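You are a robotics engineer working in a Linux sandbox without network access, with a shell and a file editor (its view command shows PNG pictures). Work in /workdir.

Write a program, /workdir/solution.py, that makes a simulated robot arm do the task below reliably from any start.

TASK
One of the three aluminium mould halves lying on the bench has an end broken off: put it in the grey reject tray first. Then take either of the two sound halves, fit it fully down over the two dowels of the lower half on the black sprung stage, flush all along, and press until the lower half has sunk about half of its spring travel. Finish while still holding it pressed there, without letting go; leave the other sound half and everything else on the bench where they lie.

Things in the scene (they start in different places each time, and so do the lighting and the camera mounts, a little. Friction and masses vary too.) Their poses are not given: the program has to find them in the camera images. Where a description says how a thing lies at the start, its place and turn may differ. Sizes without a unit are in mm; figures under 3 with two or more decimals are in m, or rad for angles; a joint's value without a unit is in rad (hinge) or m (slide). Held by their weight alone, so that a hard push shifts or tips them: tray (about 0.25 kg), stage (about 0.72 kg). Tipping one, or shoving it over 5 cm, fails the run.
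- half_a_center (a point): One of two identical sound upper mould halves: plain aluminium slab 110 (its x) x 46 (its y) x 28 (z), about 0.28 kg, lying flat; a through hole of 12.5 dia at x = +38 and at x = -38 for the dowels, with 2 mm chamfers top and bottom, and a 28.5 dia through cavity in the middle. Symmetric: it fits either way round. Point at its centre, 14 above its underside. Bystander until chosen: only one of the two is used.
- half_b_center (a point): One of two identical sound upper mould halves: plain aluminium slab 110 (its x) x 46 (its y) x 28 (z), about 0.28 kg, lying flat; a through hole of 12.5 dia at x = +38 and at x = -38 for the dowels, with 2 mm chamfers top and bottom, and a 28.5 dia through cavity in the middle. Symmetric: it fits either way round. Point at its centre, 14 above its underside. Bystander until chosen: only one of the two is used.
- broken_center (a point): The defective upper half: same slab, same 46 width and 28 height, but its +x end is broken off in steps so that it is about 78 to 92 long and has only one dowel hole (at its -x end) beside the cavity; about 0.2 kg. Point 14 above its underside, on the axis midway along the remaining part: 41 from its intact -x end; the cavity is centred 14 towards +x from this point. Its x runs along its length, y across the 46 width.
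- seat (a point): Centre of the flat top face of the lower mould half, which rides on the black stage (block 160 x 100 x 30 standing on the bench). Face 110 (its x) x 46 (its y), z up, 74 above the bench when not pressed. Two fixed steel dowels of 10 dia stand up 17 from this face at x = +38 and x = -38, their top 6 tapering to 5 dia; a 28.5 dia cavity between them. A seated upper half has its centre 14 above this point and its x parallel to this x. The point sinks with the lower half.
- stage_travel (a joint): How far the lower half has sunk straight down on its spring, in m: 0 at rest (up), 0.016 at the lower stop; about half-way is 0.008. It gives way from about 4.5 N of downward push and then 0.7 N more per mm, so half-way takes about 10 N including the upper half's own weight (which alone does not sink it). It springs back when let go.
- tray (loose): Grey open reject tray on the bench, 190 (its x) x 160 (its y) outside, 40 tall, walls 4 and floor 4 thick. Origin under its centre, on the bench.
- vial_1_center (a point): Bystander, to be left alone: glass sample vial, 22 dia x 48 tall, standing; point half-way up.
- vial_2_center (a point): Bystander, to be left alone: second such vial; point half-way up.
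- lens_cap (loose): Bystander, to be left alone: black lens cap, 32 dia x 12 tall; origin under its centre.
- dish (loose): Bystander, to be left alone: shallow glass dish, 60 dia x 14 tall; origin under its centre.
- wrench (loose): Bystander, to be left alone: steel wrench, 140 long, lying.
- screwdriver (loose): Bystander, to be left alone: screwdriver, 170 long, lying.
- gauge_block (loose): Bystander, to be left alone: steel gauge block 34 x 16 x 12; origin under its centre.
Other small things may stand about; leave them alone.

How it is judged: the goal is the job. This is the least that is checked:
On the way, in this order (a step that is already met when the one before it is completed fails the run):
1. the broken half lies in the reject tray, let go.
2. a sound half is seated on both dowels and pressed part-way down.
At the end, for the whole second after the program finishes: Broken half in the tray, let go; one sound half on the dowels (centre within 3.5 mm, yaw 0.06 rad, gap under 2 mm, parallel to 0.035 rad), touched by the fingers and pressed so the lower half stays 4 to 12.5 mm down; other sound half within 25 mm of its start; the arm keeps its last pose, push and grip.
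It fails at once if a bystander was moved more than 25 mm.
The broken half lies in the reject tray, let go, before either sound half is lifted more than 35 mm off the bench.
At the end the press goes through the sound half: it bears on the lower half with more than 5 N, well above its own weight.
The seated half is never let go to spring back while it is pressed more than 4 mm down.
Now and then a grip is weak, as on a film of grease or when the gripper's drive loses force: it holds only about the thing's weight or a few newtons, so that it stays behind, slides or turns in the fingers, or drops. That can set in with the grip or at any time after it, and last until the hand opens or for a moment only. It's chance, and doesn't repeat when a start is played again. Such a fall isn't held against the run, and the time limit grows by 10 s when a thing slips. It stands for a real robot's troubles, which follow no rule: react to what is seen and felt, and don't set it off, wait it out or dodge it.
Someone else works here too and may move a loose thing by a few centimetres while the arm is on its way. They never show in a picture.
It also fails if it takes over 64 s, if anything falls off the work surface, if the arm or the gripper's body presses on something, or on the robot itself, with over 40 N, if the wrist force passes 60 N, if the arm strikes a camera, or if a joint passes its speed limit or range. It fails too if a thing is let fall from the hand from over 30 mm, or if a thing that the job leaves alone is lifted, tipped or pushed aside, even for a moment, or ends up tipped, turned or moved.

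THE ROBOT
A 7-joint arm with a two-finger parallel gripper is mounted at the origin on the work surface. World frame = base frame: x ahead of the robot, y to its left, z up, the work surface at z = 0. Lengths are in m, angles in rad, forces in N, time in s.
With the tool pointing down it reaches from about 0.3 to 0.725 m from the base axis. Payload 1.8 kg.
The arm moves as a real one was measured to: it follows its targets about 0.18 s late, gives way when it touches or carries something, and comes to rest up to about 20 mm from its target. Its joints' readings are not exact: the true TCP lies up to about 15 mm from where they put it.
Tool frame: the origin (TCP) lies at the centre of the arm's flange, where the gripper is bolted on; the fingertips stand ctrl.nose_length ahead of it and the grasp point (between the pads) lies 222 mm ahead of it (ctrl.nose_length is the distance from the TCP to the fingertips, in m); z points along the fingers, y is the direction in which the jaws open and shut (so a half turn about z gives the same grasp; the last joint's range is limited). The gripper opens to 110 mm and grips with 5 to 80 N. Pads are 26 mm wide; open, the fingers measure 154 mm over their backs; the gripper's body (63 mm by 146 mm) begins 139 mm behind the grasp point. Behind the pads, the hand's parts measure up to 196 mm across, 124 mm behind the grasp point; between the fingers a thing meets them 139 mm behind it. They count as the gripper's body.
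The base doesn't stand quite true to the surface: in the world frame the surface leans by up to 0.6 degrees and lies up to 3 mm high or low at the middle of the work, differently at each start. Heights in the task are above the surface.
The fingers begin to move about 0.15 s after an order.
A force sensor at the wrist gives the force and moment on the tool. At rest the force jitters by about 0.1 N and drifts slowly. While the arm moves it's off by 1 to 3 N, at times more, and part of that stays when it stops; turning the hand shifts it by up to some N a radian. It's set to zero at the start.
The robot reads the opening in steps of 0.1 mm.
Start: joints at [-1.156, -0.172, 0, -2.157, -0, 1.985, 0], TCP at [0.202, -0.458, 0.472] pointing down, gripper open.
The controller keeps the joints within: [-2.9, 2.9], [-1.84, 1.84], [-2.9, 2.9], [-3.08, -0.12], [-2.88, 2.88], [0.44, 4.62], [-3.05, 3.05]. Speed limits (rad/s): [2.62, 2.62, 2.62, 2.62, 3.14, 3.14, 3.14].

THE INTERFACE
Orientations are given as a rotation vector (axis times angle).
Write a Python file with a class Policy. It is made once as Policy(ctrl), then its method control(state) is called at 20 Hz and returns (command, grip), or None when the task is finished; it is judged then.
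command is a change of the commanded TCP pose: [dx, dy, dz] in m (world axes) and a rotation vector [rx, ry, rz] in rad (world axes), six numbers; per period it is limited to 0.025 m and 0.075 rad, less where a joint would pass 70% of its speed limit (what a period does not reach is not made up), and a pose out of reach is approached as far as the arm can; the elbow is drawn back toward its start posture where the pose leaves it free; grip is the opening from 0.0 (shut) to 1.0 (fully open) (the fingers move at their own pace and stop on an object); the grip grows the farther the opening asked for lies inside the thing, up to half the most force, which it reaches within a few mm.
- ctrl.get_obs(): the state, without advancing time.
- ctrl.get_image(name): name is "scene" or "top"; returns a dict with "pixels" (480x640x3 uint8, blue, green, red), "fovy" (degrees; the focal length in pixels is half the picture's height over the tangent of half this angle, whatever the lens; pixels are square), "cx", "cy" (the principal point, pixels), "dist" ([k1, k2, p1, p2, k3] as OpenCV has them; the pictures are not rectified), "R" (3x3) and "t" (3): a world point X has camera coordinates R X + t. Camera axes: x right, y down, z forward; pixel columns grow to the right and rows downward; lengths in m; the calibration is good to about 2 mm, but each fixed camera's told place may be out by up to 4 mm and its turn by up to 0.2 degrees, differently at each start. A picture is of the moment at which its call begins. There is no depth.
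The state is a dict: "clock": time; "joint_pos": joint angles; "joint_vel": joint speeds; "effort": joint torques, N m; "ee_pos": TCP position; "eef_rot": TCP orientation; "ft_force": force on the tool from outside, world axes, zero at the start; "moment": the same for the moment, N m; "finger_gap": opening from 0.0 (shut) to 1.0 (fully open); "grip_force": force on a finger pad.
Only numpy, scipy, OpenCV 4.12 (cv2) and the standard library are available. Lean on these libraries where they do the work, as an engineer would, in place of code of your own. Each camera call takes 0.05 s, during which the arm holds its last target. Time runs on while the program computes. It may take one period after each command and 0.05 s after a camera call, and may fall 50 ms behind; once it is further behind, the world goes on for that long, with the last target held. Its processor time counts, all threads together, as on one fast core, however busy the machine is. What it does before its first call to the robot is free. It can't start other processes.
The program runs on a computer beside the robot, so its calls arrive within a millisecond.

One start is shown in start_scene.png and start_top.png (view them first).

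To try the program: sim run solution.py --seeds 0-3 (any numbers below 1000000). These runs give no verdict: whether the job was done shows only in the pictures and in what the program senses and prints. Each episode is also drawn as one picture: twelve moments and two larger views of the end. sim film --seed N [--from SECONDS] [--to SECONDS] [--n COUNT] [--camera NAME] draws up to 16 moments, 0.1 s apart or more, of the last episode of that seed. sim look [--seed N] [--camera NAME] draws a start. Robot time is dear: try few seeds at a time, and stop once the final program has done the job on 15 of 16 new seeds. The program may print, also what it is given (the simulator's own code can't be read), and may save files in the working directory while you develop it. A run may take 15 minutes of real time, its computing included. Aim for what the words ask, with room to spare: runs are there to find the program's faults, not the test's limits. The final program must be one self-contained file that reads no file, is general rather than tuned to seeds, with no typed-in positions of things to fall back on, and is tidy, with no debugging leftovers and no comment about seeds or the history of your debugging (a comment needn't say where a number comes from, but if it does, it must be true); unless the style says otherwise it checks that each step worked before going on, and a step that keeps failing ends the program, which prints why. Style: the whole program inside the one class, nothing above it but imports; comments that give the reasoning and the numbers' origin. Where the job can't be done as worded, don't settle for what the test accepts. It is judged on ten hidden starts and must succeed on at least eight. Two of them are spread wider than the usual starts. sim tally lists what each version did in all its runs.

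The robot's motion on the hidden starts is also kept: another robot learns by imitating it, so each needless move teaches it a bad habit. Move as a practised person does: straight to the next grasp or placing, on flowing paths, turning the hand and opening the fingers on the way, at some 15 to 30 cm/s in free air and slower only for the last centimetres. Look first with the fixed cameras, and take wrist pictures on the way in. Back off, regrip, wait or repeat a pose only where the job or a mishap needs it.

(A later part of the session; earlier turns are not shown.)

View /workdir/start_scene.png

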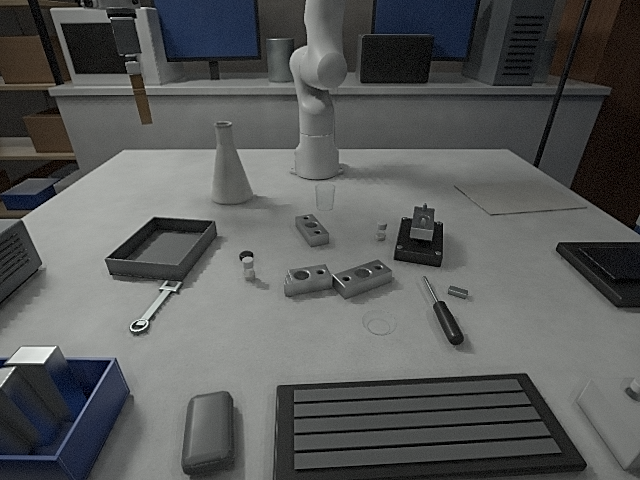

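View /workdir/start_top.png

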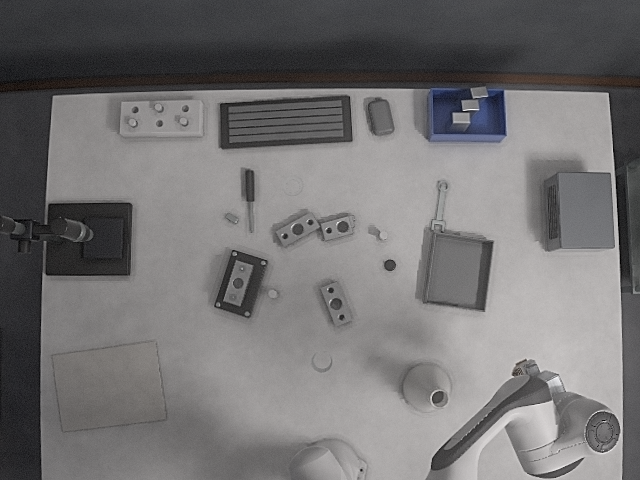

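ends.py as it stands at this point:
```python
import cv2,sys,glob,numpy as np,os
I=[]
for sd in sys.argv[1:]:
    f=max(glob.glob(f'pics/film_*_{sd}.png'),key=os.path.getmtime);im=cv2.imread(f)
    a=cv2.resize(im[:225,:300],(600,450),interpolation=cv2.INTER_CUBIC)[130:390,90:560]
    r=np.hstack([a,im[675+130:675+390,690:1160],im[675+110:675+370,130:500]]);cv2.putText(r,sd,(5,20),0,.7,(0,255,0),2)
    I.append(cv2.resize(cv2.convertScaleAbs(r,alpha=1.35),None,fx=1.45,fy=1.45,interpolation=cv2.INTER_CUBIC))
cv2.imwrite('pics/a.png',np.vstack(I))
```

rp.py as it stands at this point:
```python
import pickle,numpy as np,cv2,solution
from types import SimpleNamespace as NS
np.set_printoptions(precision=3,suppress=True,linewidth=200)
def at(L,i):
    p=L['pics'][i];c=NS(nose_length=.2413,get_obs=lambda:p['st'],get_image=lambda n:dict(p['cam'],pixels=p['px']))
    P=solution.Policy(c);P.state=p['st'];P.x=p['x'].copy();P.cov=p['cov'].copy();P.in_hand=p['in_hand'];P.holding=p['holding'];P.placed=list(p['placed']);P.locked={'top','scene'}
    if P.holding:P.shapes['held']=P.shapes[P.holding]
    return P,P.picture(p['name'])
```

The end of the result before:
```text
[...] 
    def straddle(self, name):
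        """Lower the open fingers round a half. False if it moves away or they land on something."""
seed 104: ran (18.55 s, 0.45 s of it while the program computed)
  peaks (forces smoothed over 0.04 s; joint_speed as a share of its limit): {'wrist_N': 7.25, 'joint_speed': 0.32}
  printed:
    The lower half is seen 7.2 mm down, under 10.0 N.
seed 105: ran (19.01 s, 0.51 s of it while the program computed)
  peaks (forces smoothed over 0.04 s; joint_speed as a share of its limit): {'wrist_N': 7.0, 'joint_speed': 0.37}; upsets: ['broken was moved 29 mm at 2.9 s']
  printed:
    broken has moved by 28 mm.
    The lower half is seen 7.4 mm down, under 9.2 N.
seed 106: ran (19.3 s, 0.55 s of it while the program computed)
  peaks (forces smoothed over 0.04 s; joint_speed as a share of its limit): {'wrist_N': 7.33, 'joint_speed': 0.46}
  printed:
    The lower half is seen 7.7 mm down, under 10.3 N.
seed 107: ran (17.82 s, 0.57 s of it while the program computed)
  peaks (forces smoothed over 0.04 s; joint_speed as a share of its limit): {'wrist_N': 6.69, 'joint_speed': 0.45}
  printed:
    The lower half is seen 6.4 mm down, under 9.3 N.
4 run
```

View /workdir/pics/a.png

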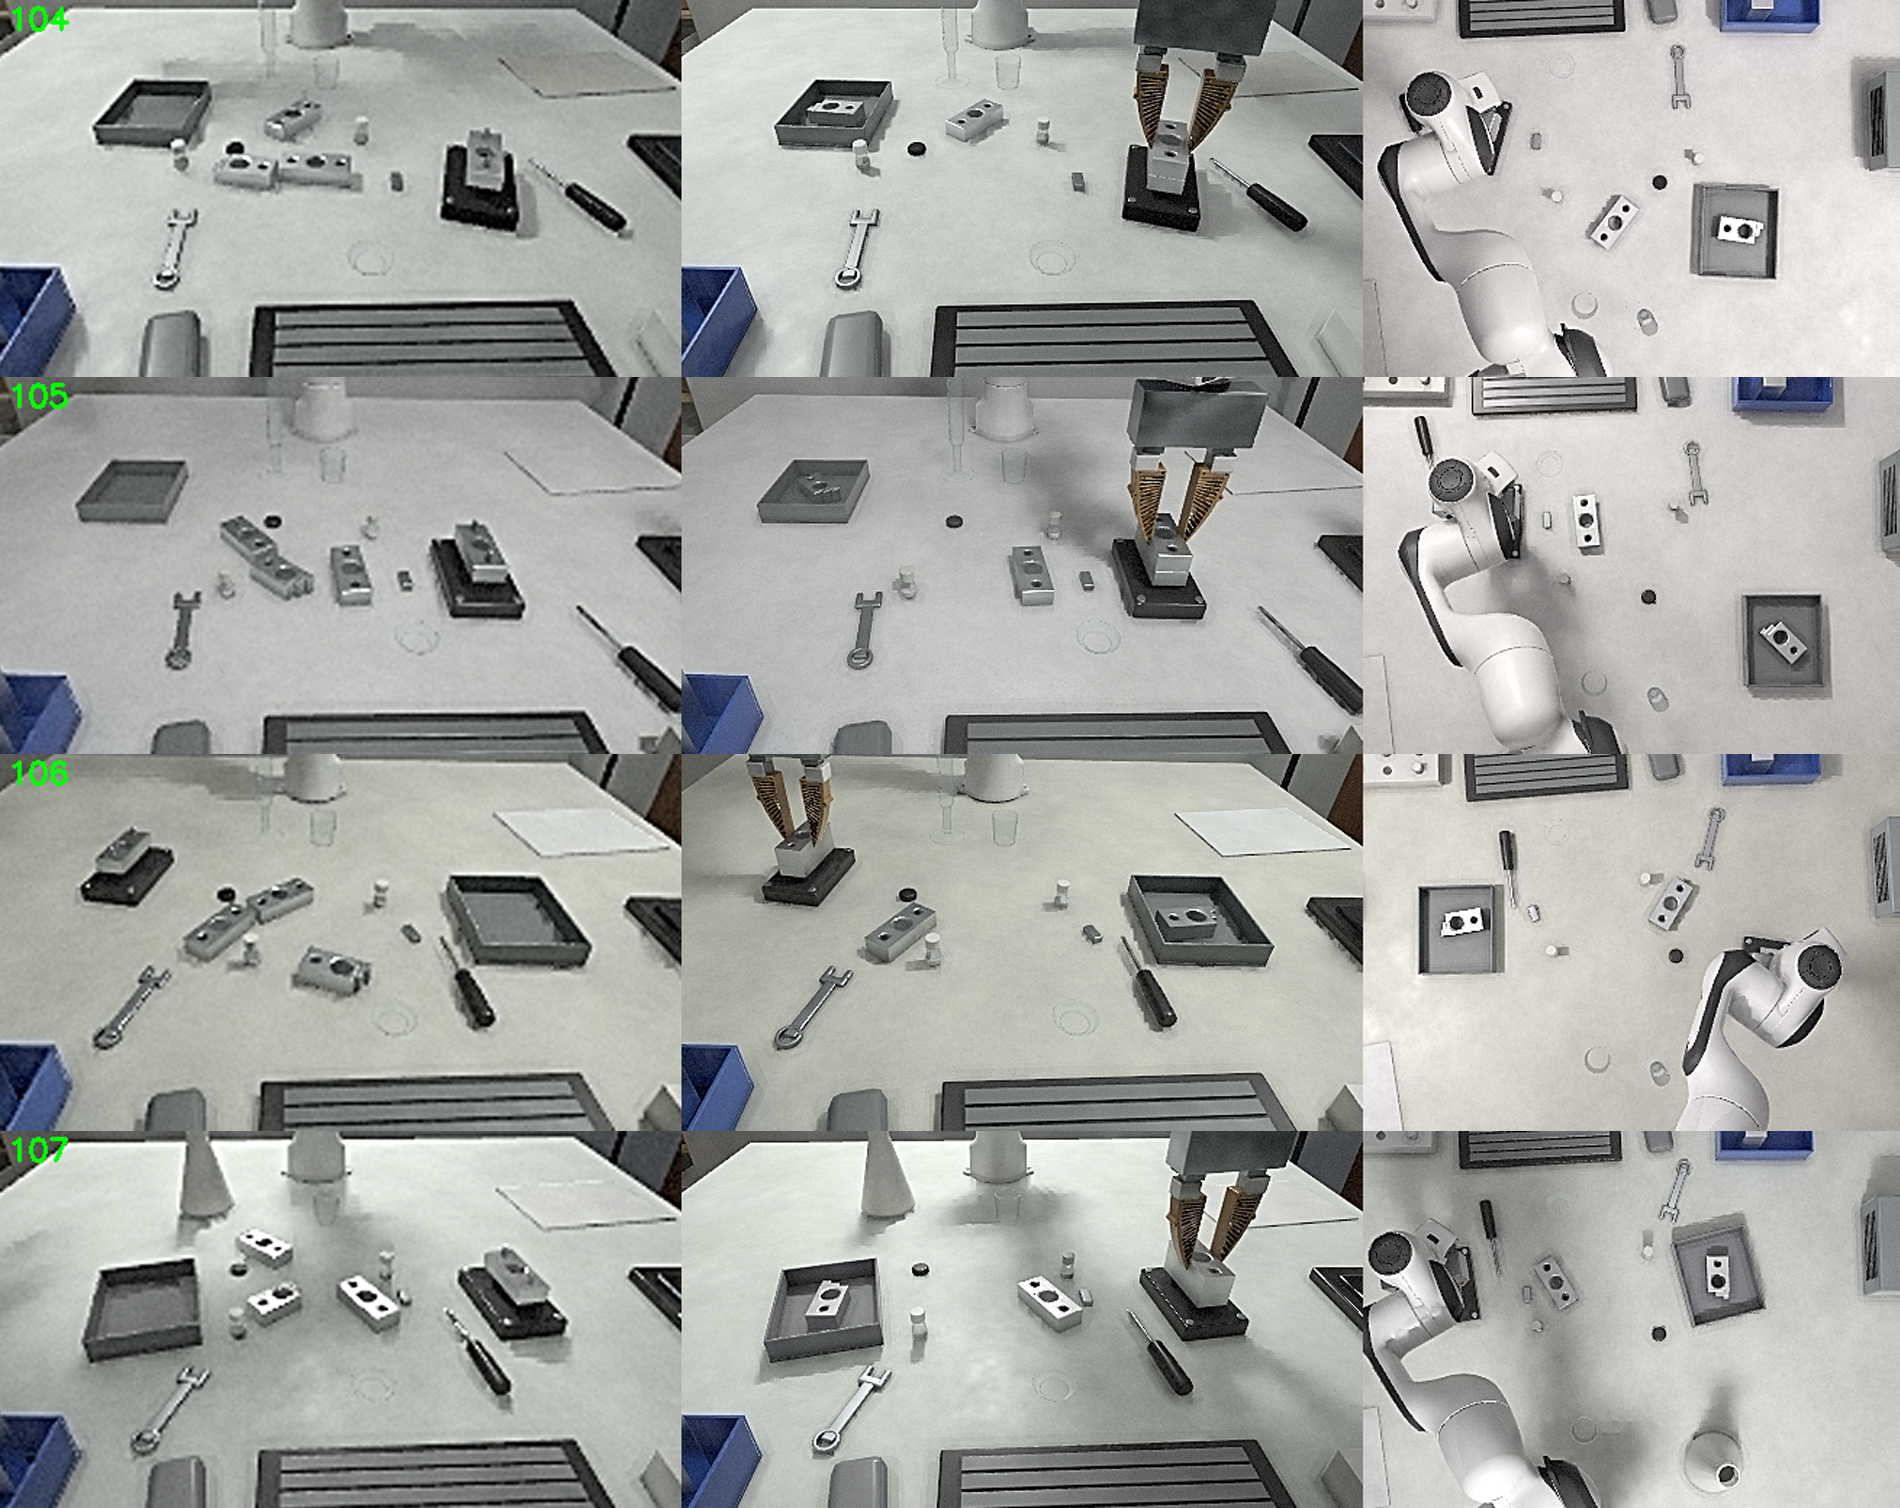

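```bash
cd /workdir && sim run solution.py --seeds 108-111 | grep -v drawn; python3 ends.py 108 109 110 111
```

View /workdir/pics/a.png

```text
seed 108: ran (19.77 s, 0.42 s of it while the program computed)
  peaks (forces smoothed over 0.04 s; joint_speed as a share of its limit): {'wrist_N': 7.48, 'joint_speed': 0.32}; upsets: ['broken was moved 27 mm at 3.0 s']
  printed:
    broken has moved by 26 mm.
    The lower half is seen 8.6 mm down, under 9.9 N.
seed 109: ran (19.42 s, 0.42 s of it while the program computed)
  peaks (forces smoothed over 0.04 s; joint_speed as a share of its limit): {'wrist_N': 7.11, 'joint_speed': 0.44}
  printed:
    The lower half is seen 6.7 mm down, under 9.9 N.
seed 110: ran (20.91 s, 0.41 s of it while the program computed)
  peaks (forces smoothed over 0.04 s; joint_speed as a share of its limit): {'wrist_N': 7.12, 'joint_speed': 0.25}
  printed:
    The lower half is seen 8.3 mm down, under 9.4 N.
seed 111: ran (17.69 s, 0.54 s of it while the program computed)
  peaks (forces smoothed over 0.04 s; joint_speed as a share of its limit): {'wrist_N': 7.62, 'joint_speed': 0.47}
  printed:
    The lower half is seen 8.0 mm down, under 9.6 N.
4 run
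```

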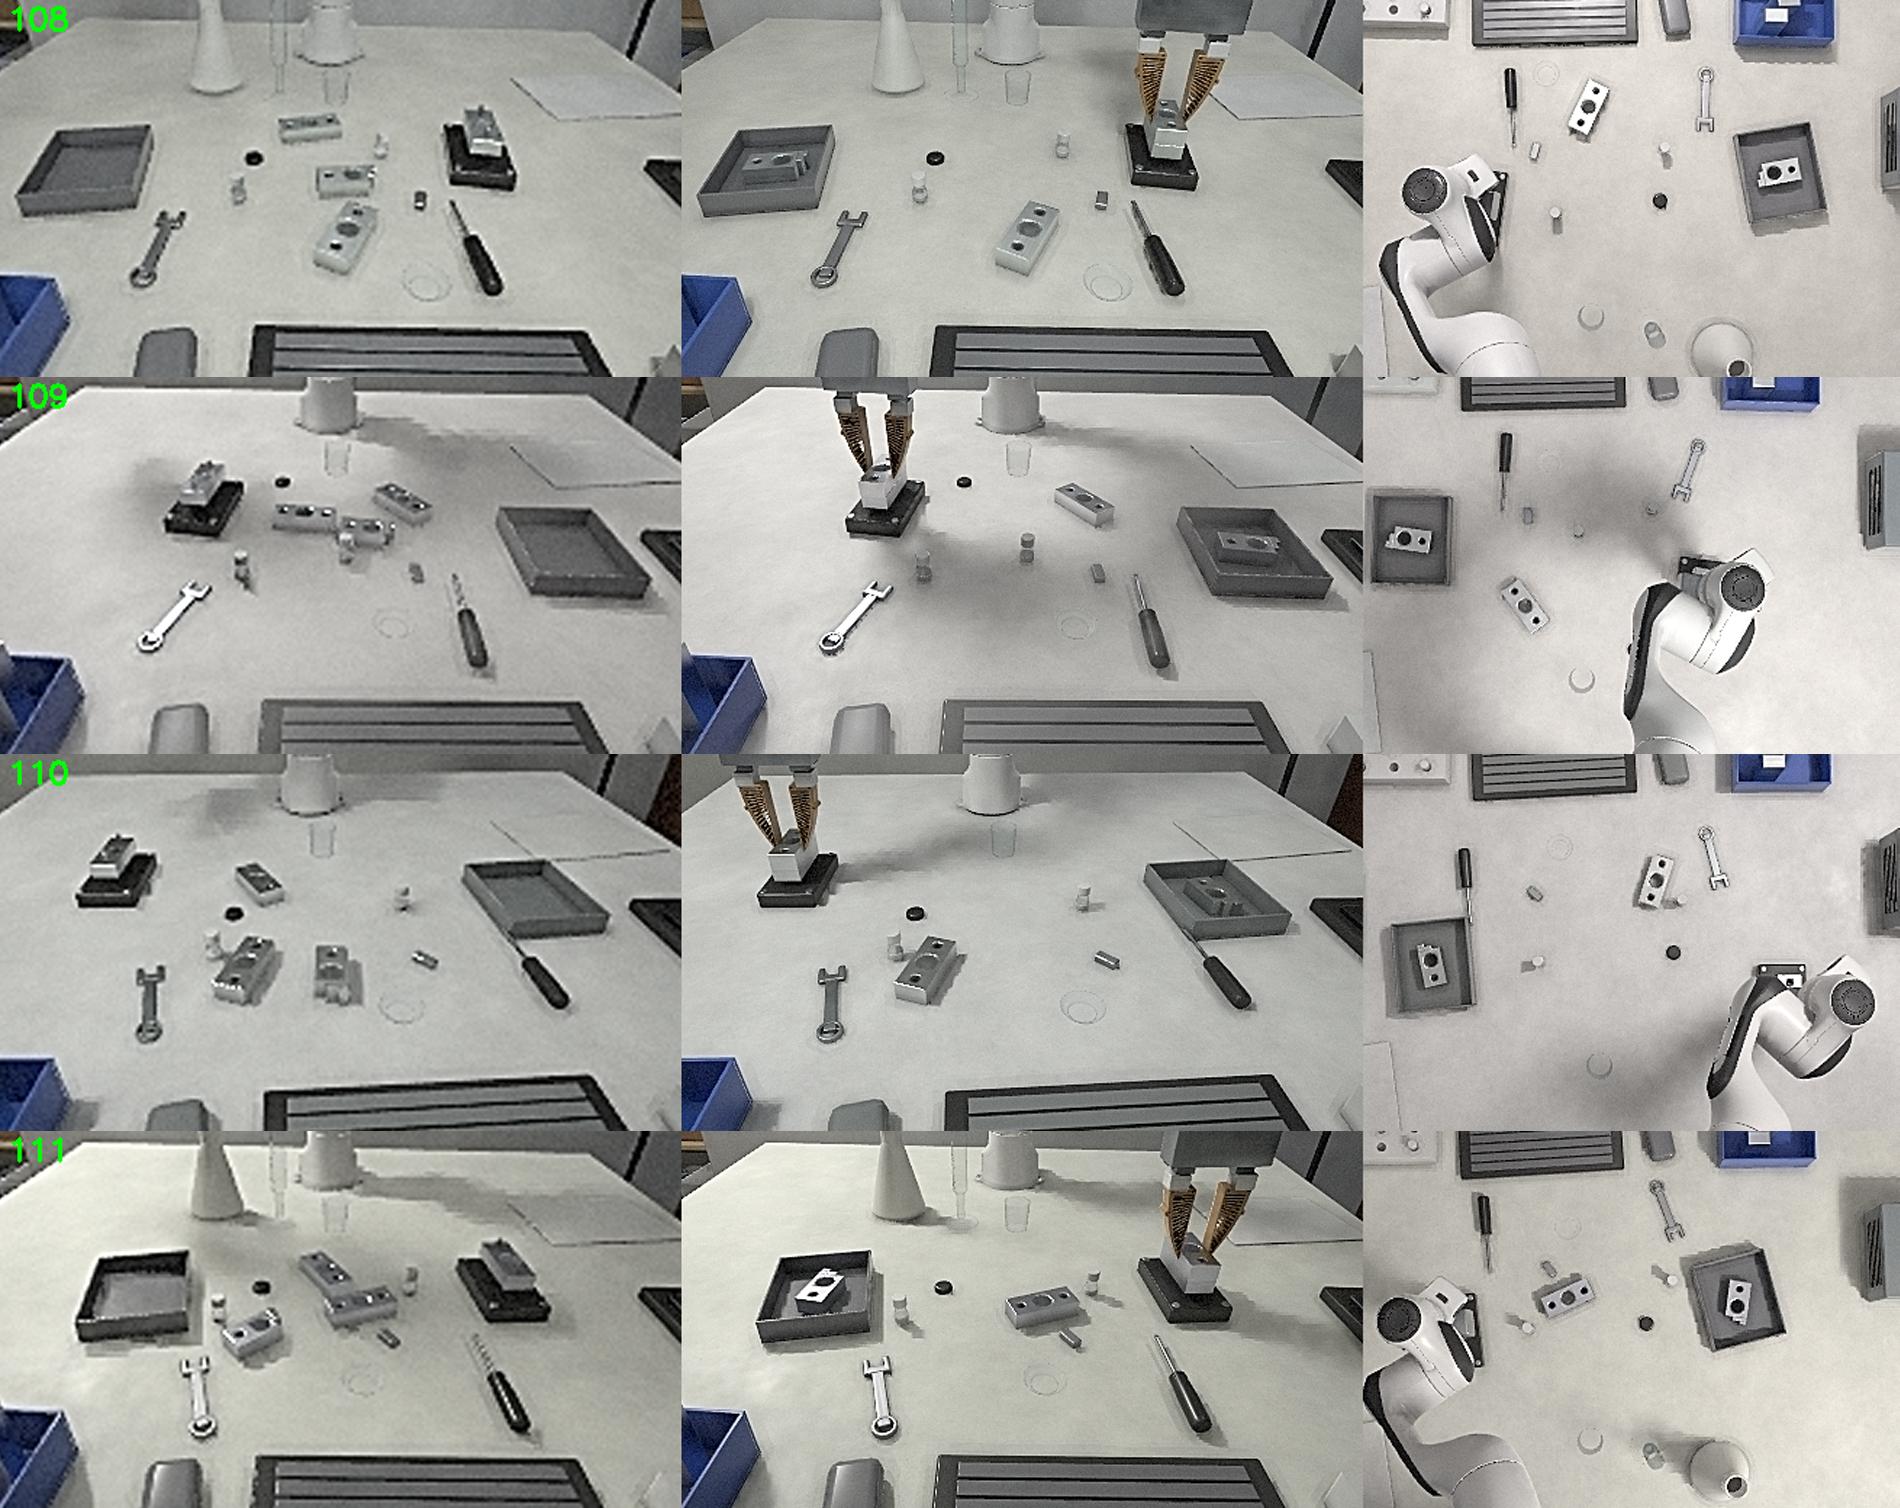

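```bash
cd /workdir && sim run solution.py --seeds 112-115 | grep -v drawn; python3 ends.py 112 113 114 115
```

View /workdir/pics/a.png

```text
seed 112: ran (22.15 s, 0.45 s of it while the program computed)
  peaks (forces smoothed over 0.04 s; joint_speed as a share of its limit): {'wrist_N': 7.08, 'joint_speed': 0.42}
  printed:
    half_b has slipped out of the fingers.
    The lower half is seen 8.0 mm down, under 9.8 N.
seed 113: ran (18.72 s, 0.53 s of it while the program computed)
  peaks (forces smoothed over 0.04 s; joint_speed as a share of its limit): {'wrist_N': 7.24, 'joint_speed': 0.35}
  printed:
    The lower half is seen 7.7 mm down, under 9.8 N.
seed 114: ran (17.91 s, 0.41 s of it while the program computed)
  peaks (forces smoothed over 0.04 s; joint_speed as a share of its limit): {'wrist_N': 7.42, 'joint_speed': 0.53}
  printed:
    The lower half is seen 8.0 mm down, under 9.8 N.
seed 115: ran (19.55 s, 0.45 s of it while the program computed)
  peaks (forces smoothed over 0.04 s; joint_speed as a share of its limit): {'wrist_N': 7.59, 'joint_speed': 0.26}
  printed:
    The lower half is seen 8.3 mm down, under 9.8 N.
4 run
```

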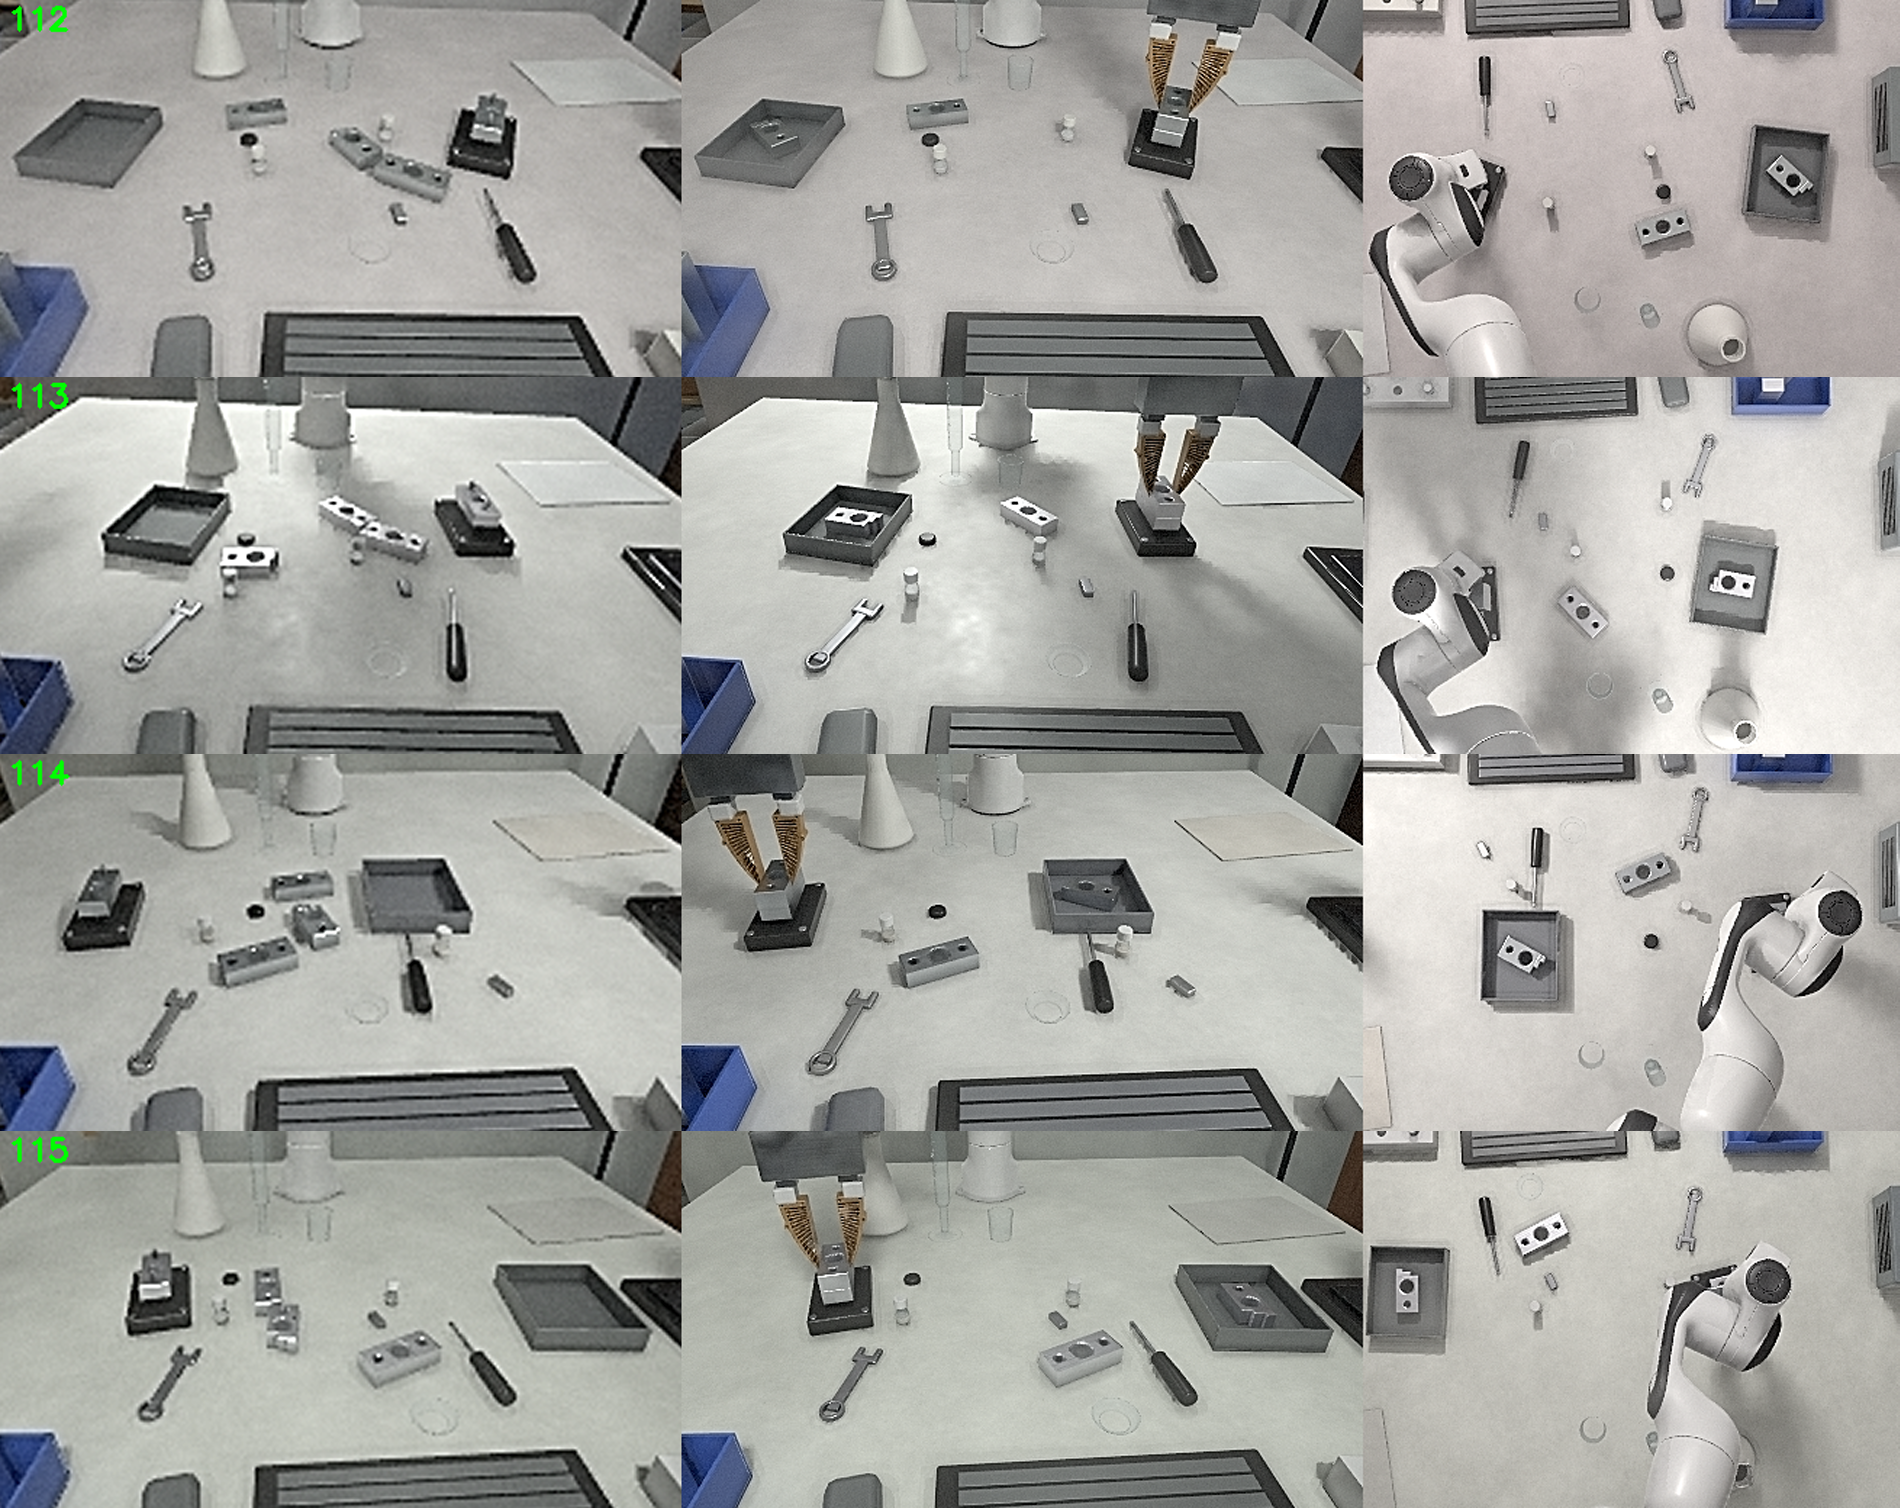

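```bash
cd /workdir && sim film --seed 112 --from 11.5 --to 19 --n 16; cp $(ls -t pics/part_*_112.png | head -1) pics/b.png; sim run solution.py --seeds 116-119 | grep -v drawn; python3 ends.py 116 117 118 119; sim tally
```

View /workdir/pics/b.png

View /workdir/pics/a.png

```text
picture: /workdir/pics/part_1_112.png
seed 116: ran (16.23 s, 0.28 s of it while the program computed)
  peaks (forces smoothed over 0.04 s; joint_speed as a share of its limit): {'wrist_N': 6.68, 'joint_speed': 0.36}
  printed:
    The lower half is seen 6.7 mm down, under 9.7 N.
seed 117: ran (18.9 s, 0.35 s of it while the program computed)
  peaks (forces smoothed over 0.04 s; joint_speed as a share of its limit): {'wrist_N': 6.38, 'joint_speed': 0.42}; upsets: ['broken was moved 29 mm at 2.8 s']
  printed:
    broken has moved by 28 mm.
    The lower half is seen 7.2 mm down, under 9.1 N.
seed 118: ran (20.55 s, 0.35 s of it while the program computed)
  peaks (forces smoothed over 0.04 s; joint_speed as a share of its limit): {'wrist_N': 8.04, 'joint_speed': 0.39}; upsets: ['broken was moved 15 mm at 2.5 s']
  printed:
    broken has slipped out of the fingers.
    The lower half is seen 7.7 mm down, under 9.9 N.
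seed 119: ran (20.95 s, 0.65 s of it while the program computed)
  peaks (forces smoothed over 0.04 s; joint_speed as a share of its limit): {'wrist_N': 7.45, 'joint_speed': 0.29}; upsets: ['broken was moved 27 mm at 3.4 s']
  printed:
    broken has moved by 27 mm.
    broken has slid 1 mm and turned 0.00 rad in the fingers.
    The lower half is seen 7.7 mm down, under 10.0 N.
4 run
version 1, cap.py: 2 runs, on seeds 0-1; peak wrist force 0 N, highest fall 0 mm, largest shift of a thing to be left alone 0 mm
version 2, cap.py: 14 runs, on seeds 2-15; peak wrist force 0 N, highest fall 0 mm, largest shift of a thing to be left alone 0 mm
version 3, exp1.py: 1 runs, on seeds 2; peak wrist force 1 N, highest fall 0 mm, largest shift of a thing to be left alone 0 mm
version 4, dbg.py: 1 runs, on seeds 2; peak wrist force 9 N, highest fall 0 mm, largest shift of a thing to be left alone 0 mm
version 5, dbg.py: 4 runs, on seeds 0-3; peak wrist force 12 N, highest fall 0 mm, largest shift of a thing to be left alone 0 mm
version 6, dbg.py: 4 runs, on seeds 4-7; peak wrist force 10 N, highest fall 0 mm, largest shift of a thing to be left alone 0 mm
version 7, dbg.py: 8 runs, on seeds 8-15; peak wrist force 8 N, highest fall 0 mm, largest shift of a thing to be left alone 0 mm
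version 8, dbg.py: 4 runs, on seeds 8,11-13; peak wrist force 8 N, highest fall 50 mm, largest shift of a thing to be left alone 356 mm
version 9, dbg.py: 4 runs, on seeds 3,5,8,13; peak wrist force 7 N, highest fall 18 mm, largest shift of a thing to be left alone 407 mm
version 10, solution.py: 4 runs, on seeds 100-103; peak wrist force 8 N, highest fall 0 mm, largest shift of a thing to be left alone 0 mm
version 11, solution.py as it stands: 16 runs, on seeds 104-119; peak wrist force 8 N, highest fall 0 mm, largest shift of a thing to be left alone 0 mm
```

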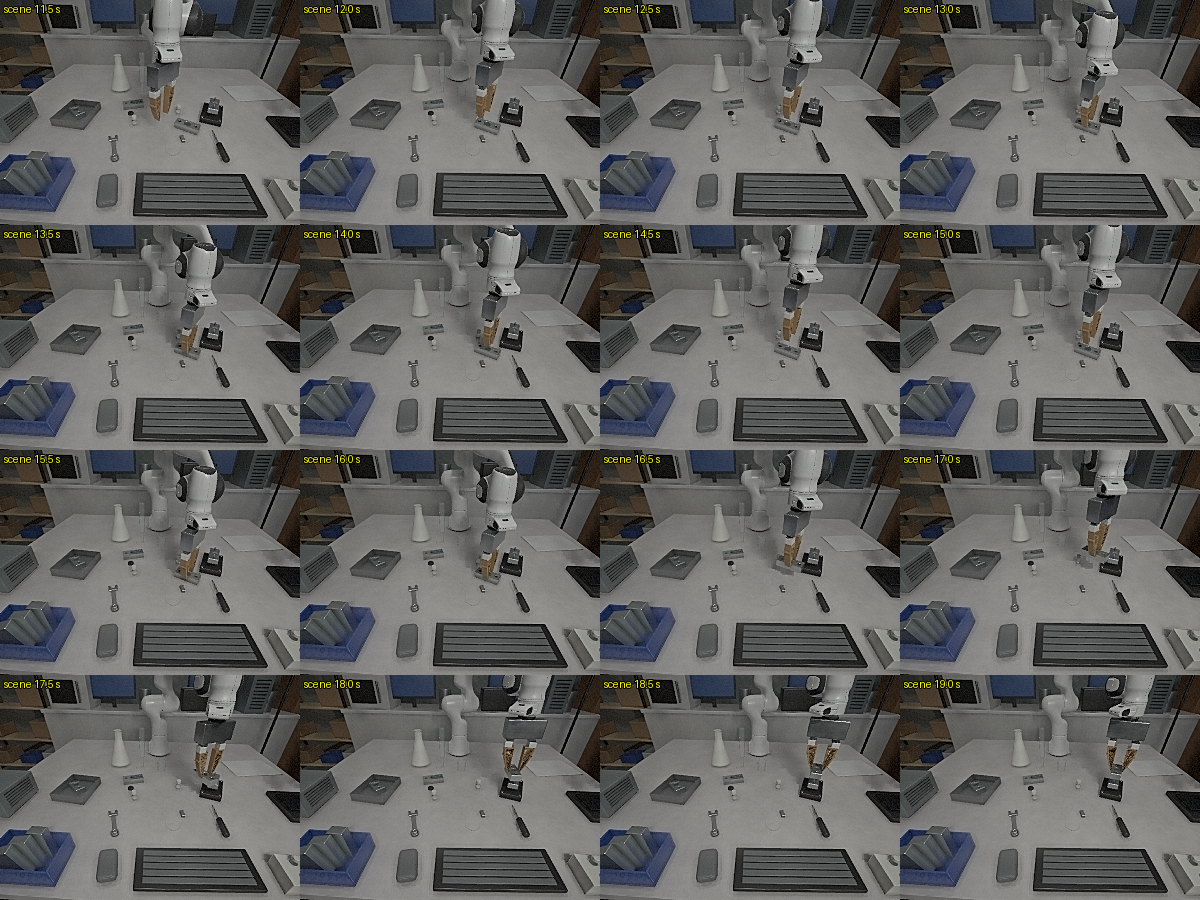

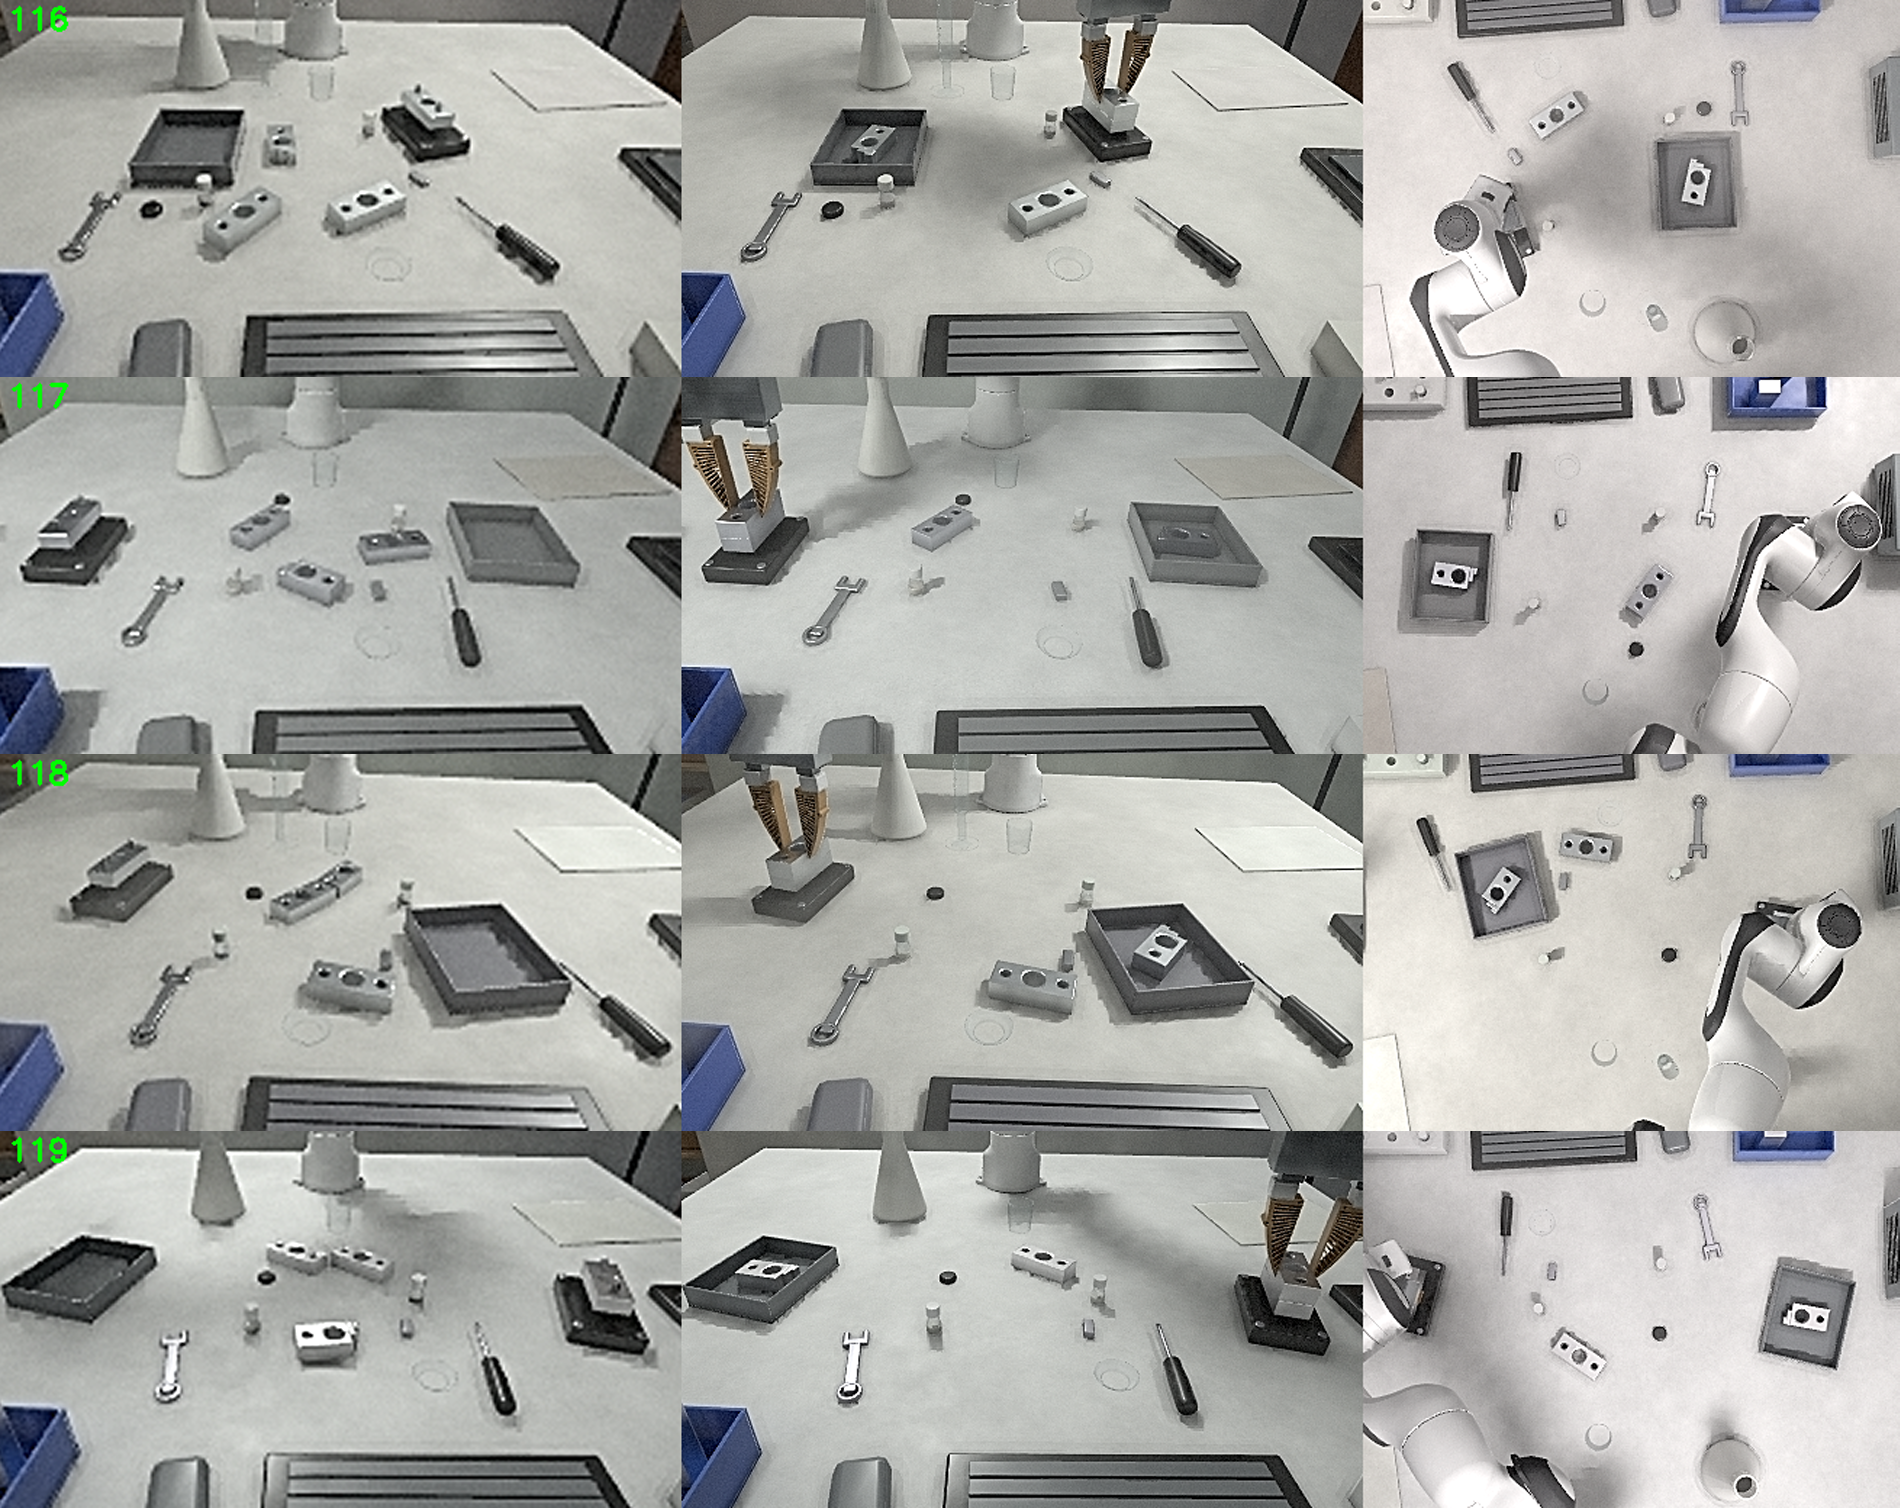

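```bash
cd /workdir && python3 - <<'E'
from rp import *
for sd in (3,5,8,11,12,13):
    L=pickle.load(open(f'data/run{sd}.pkl','rb'));P,pic=at(L,2);st=P.x[P.SLOT['stage']][:2]
    print(sd,L['pics'][-1]['holding'],{n:(round(np.linalg.norm(P.x[P.SLOT[n]][:2]-st)*1e3),round(np.hypot(np.linalg.norm(P.x[P.SLOT[n]][:2]-st),.074)*1e3)) for n in P.HALVES[1:]})
E
ls -t pics/film_*_{8,11,12,13}.png | head -12; python3 ends.py 5 8 13 12 11; sim tally --help 2>&1 | head -20
```

View /workdir/pics/a.png

```text
3 half_a {'half_a': (375, 382), 'half_b': (287, 297)}
5 half_b {'half_a': (344, 352), 'half_b': (245, 256)}
8 half_b {'half_a': (373, 381), 'half_b': (250, 261)}
11 half_a {'half_a': (276, 286), 'half_b': (321, 329)}
12 half_b {'half_a': (414, 421), 'half_b': (308, 317)}
13 half_b {'half_a': (368, 375), 'half_b': (272, 282)}
pics/film_42_13.png
pics/film_42_8.png
pics/film_38_13.png
pics/film_38_12.png
pics/film_38_11.png
pics/film_38_8.png
pics/film_34_13.png
pics/film_34_12.png
pics/film_34_11.png
pics/film_34_8.png
usage: sim tally [-h] [program]

positional arguments:
  program

options:
  -h, --help  show this help message and exit
```

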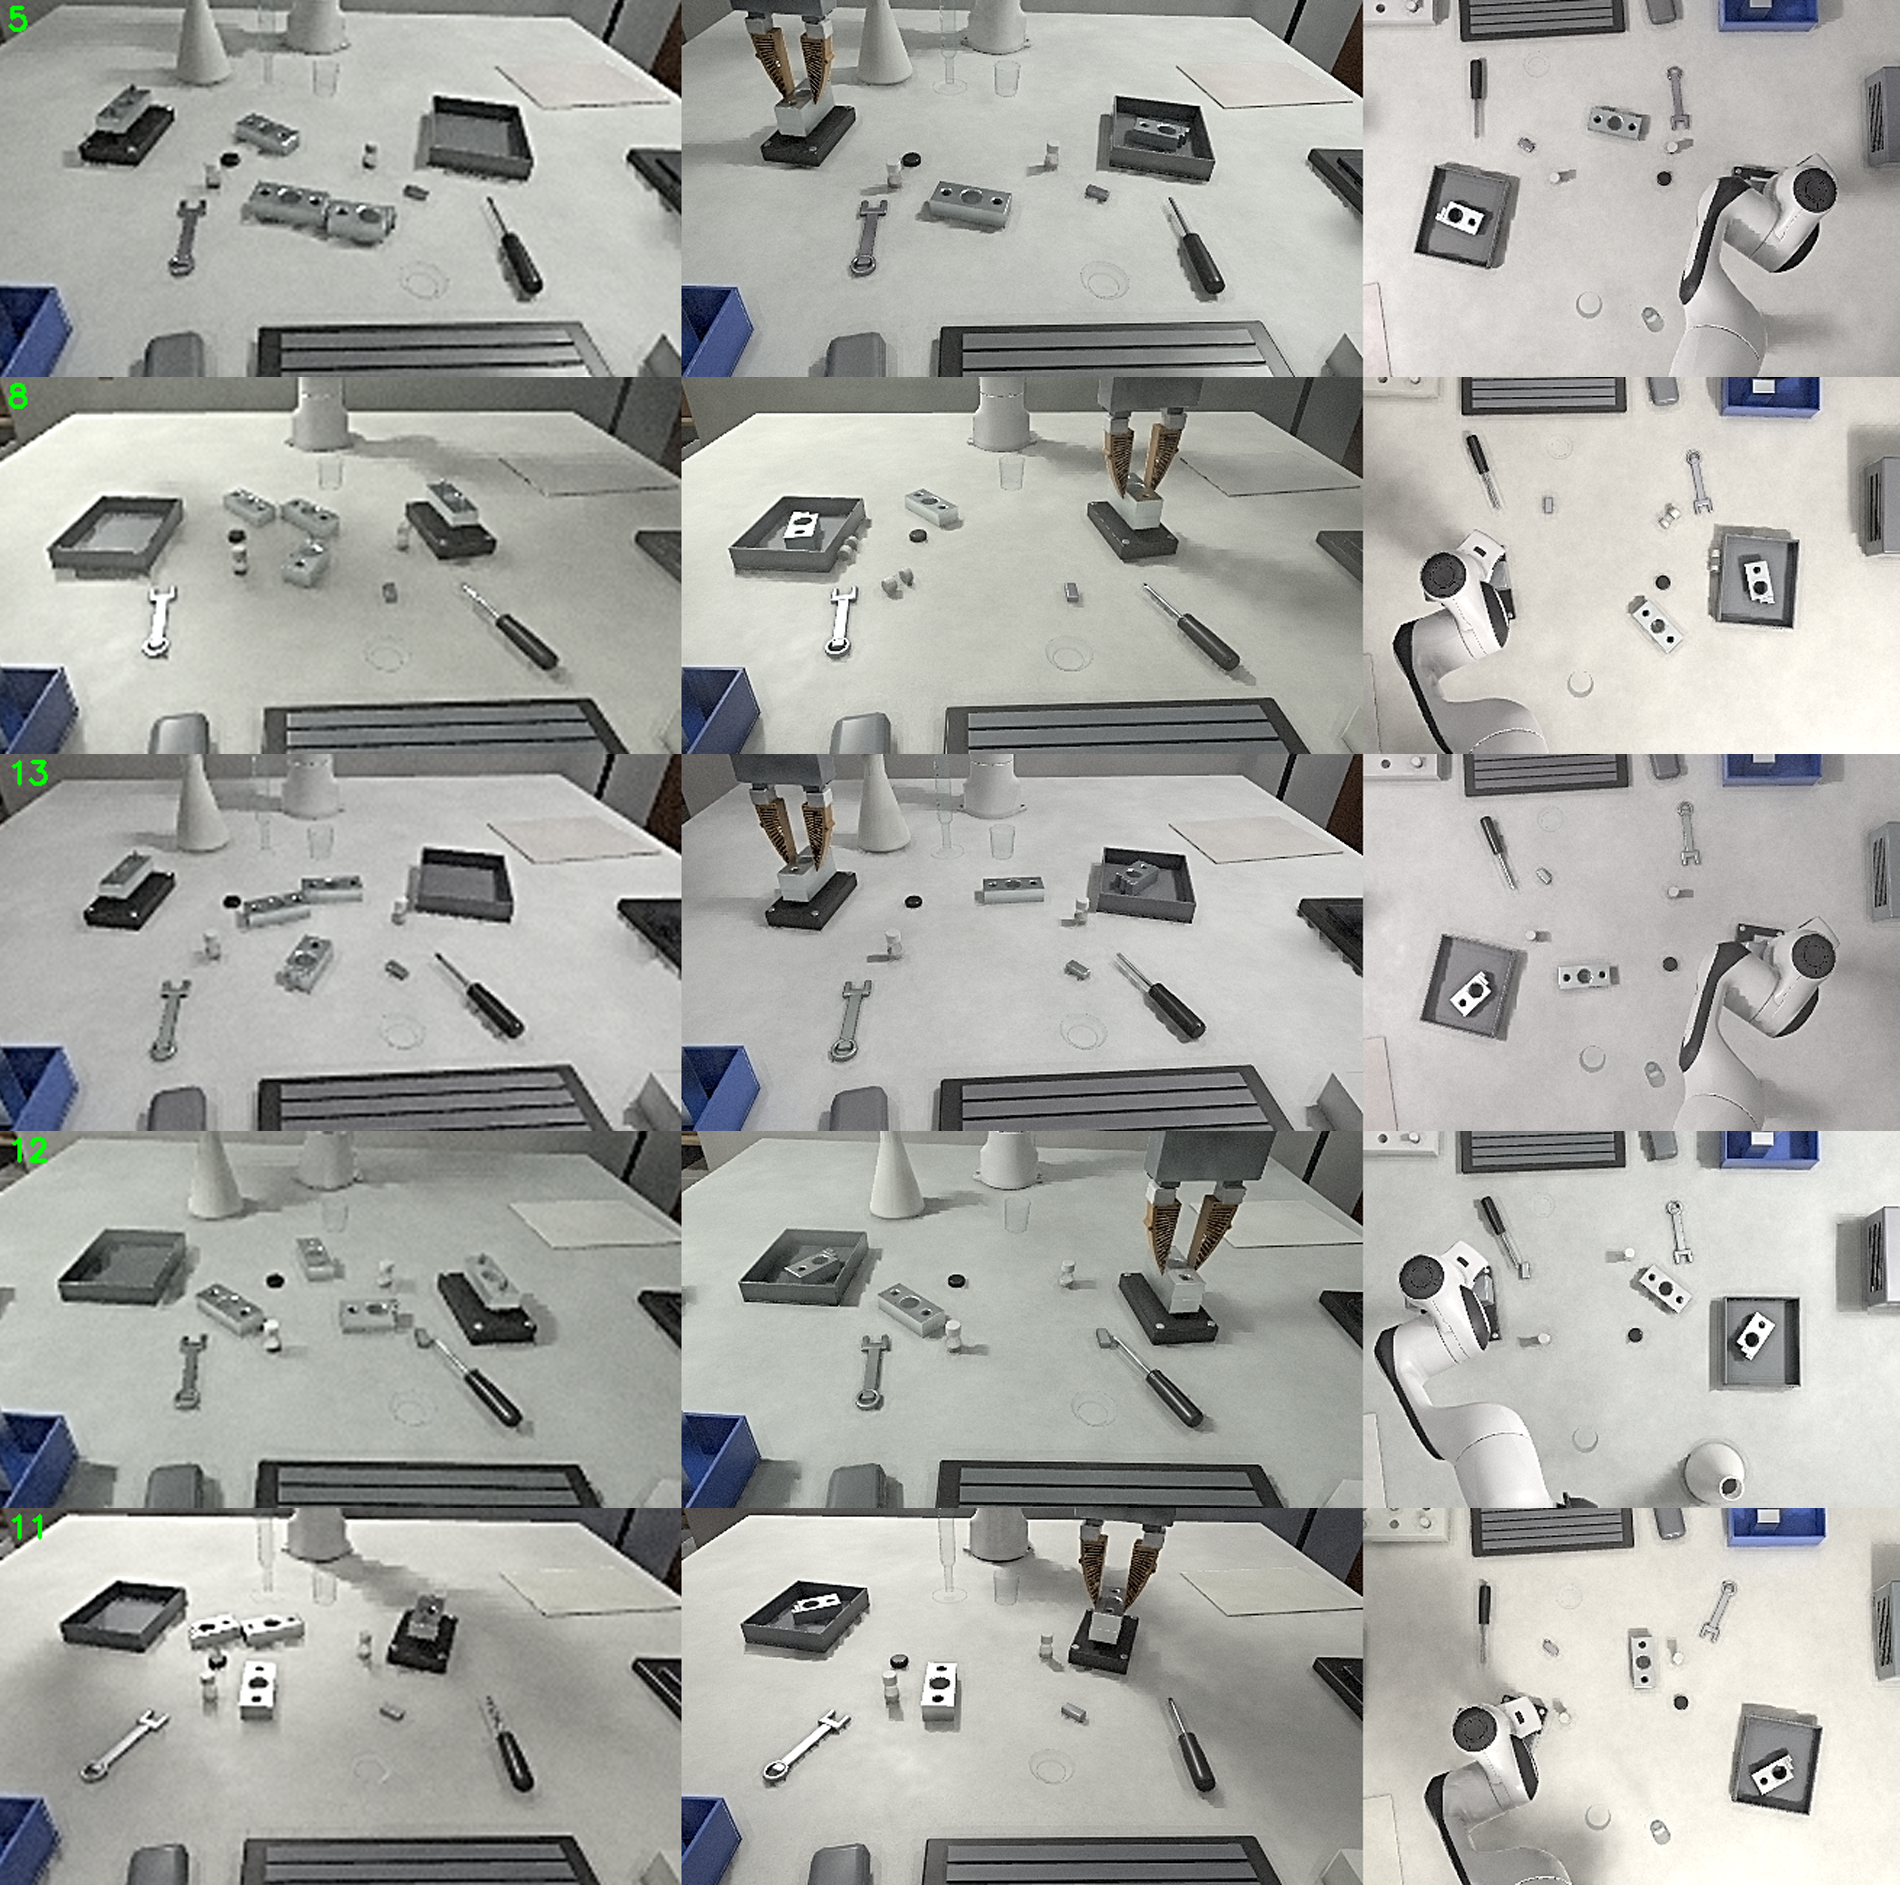

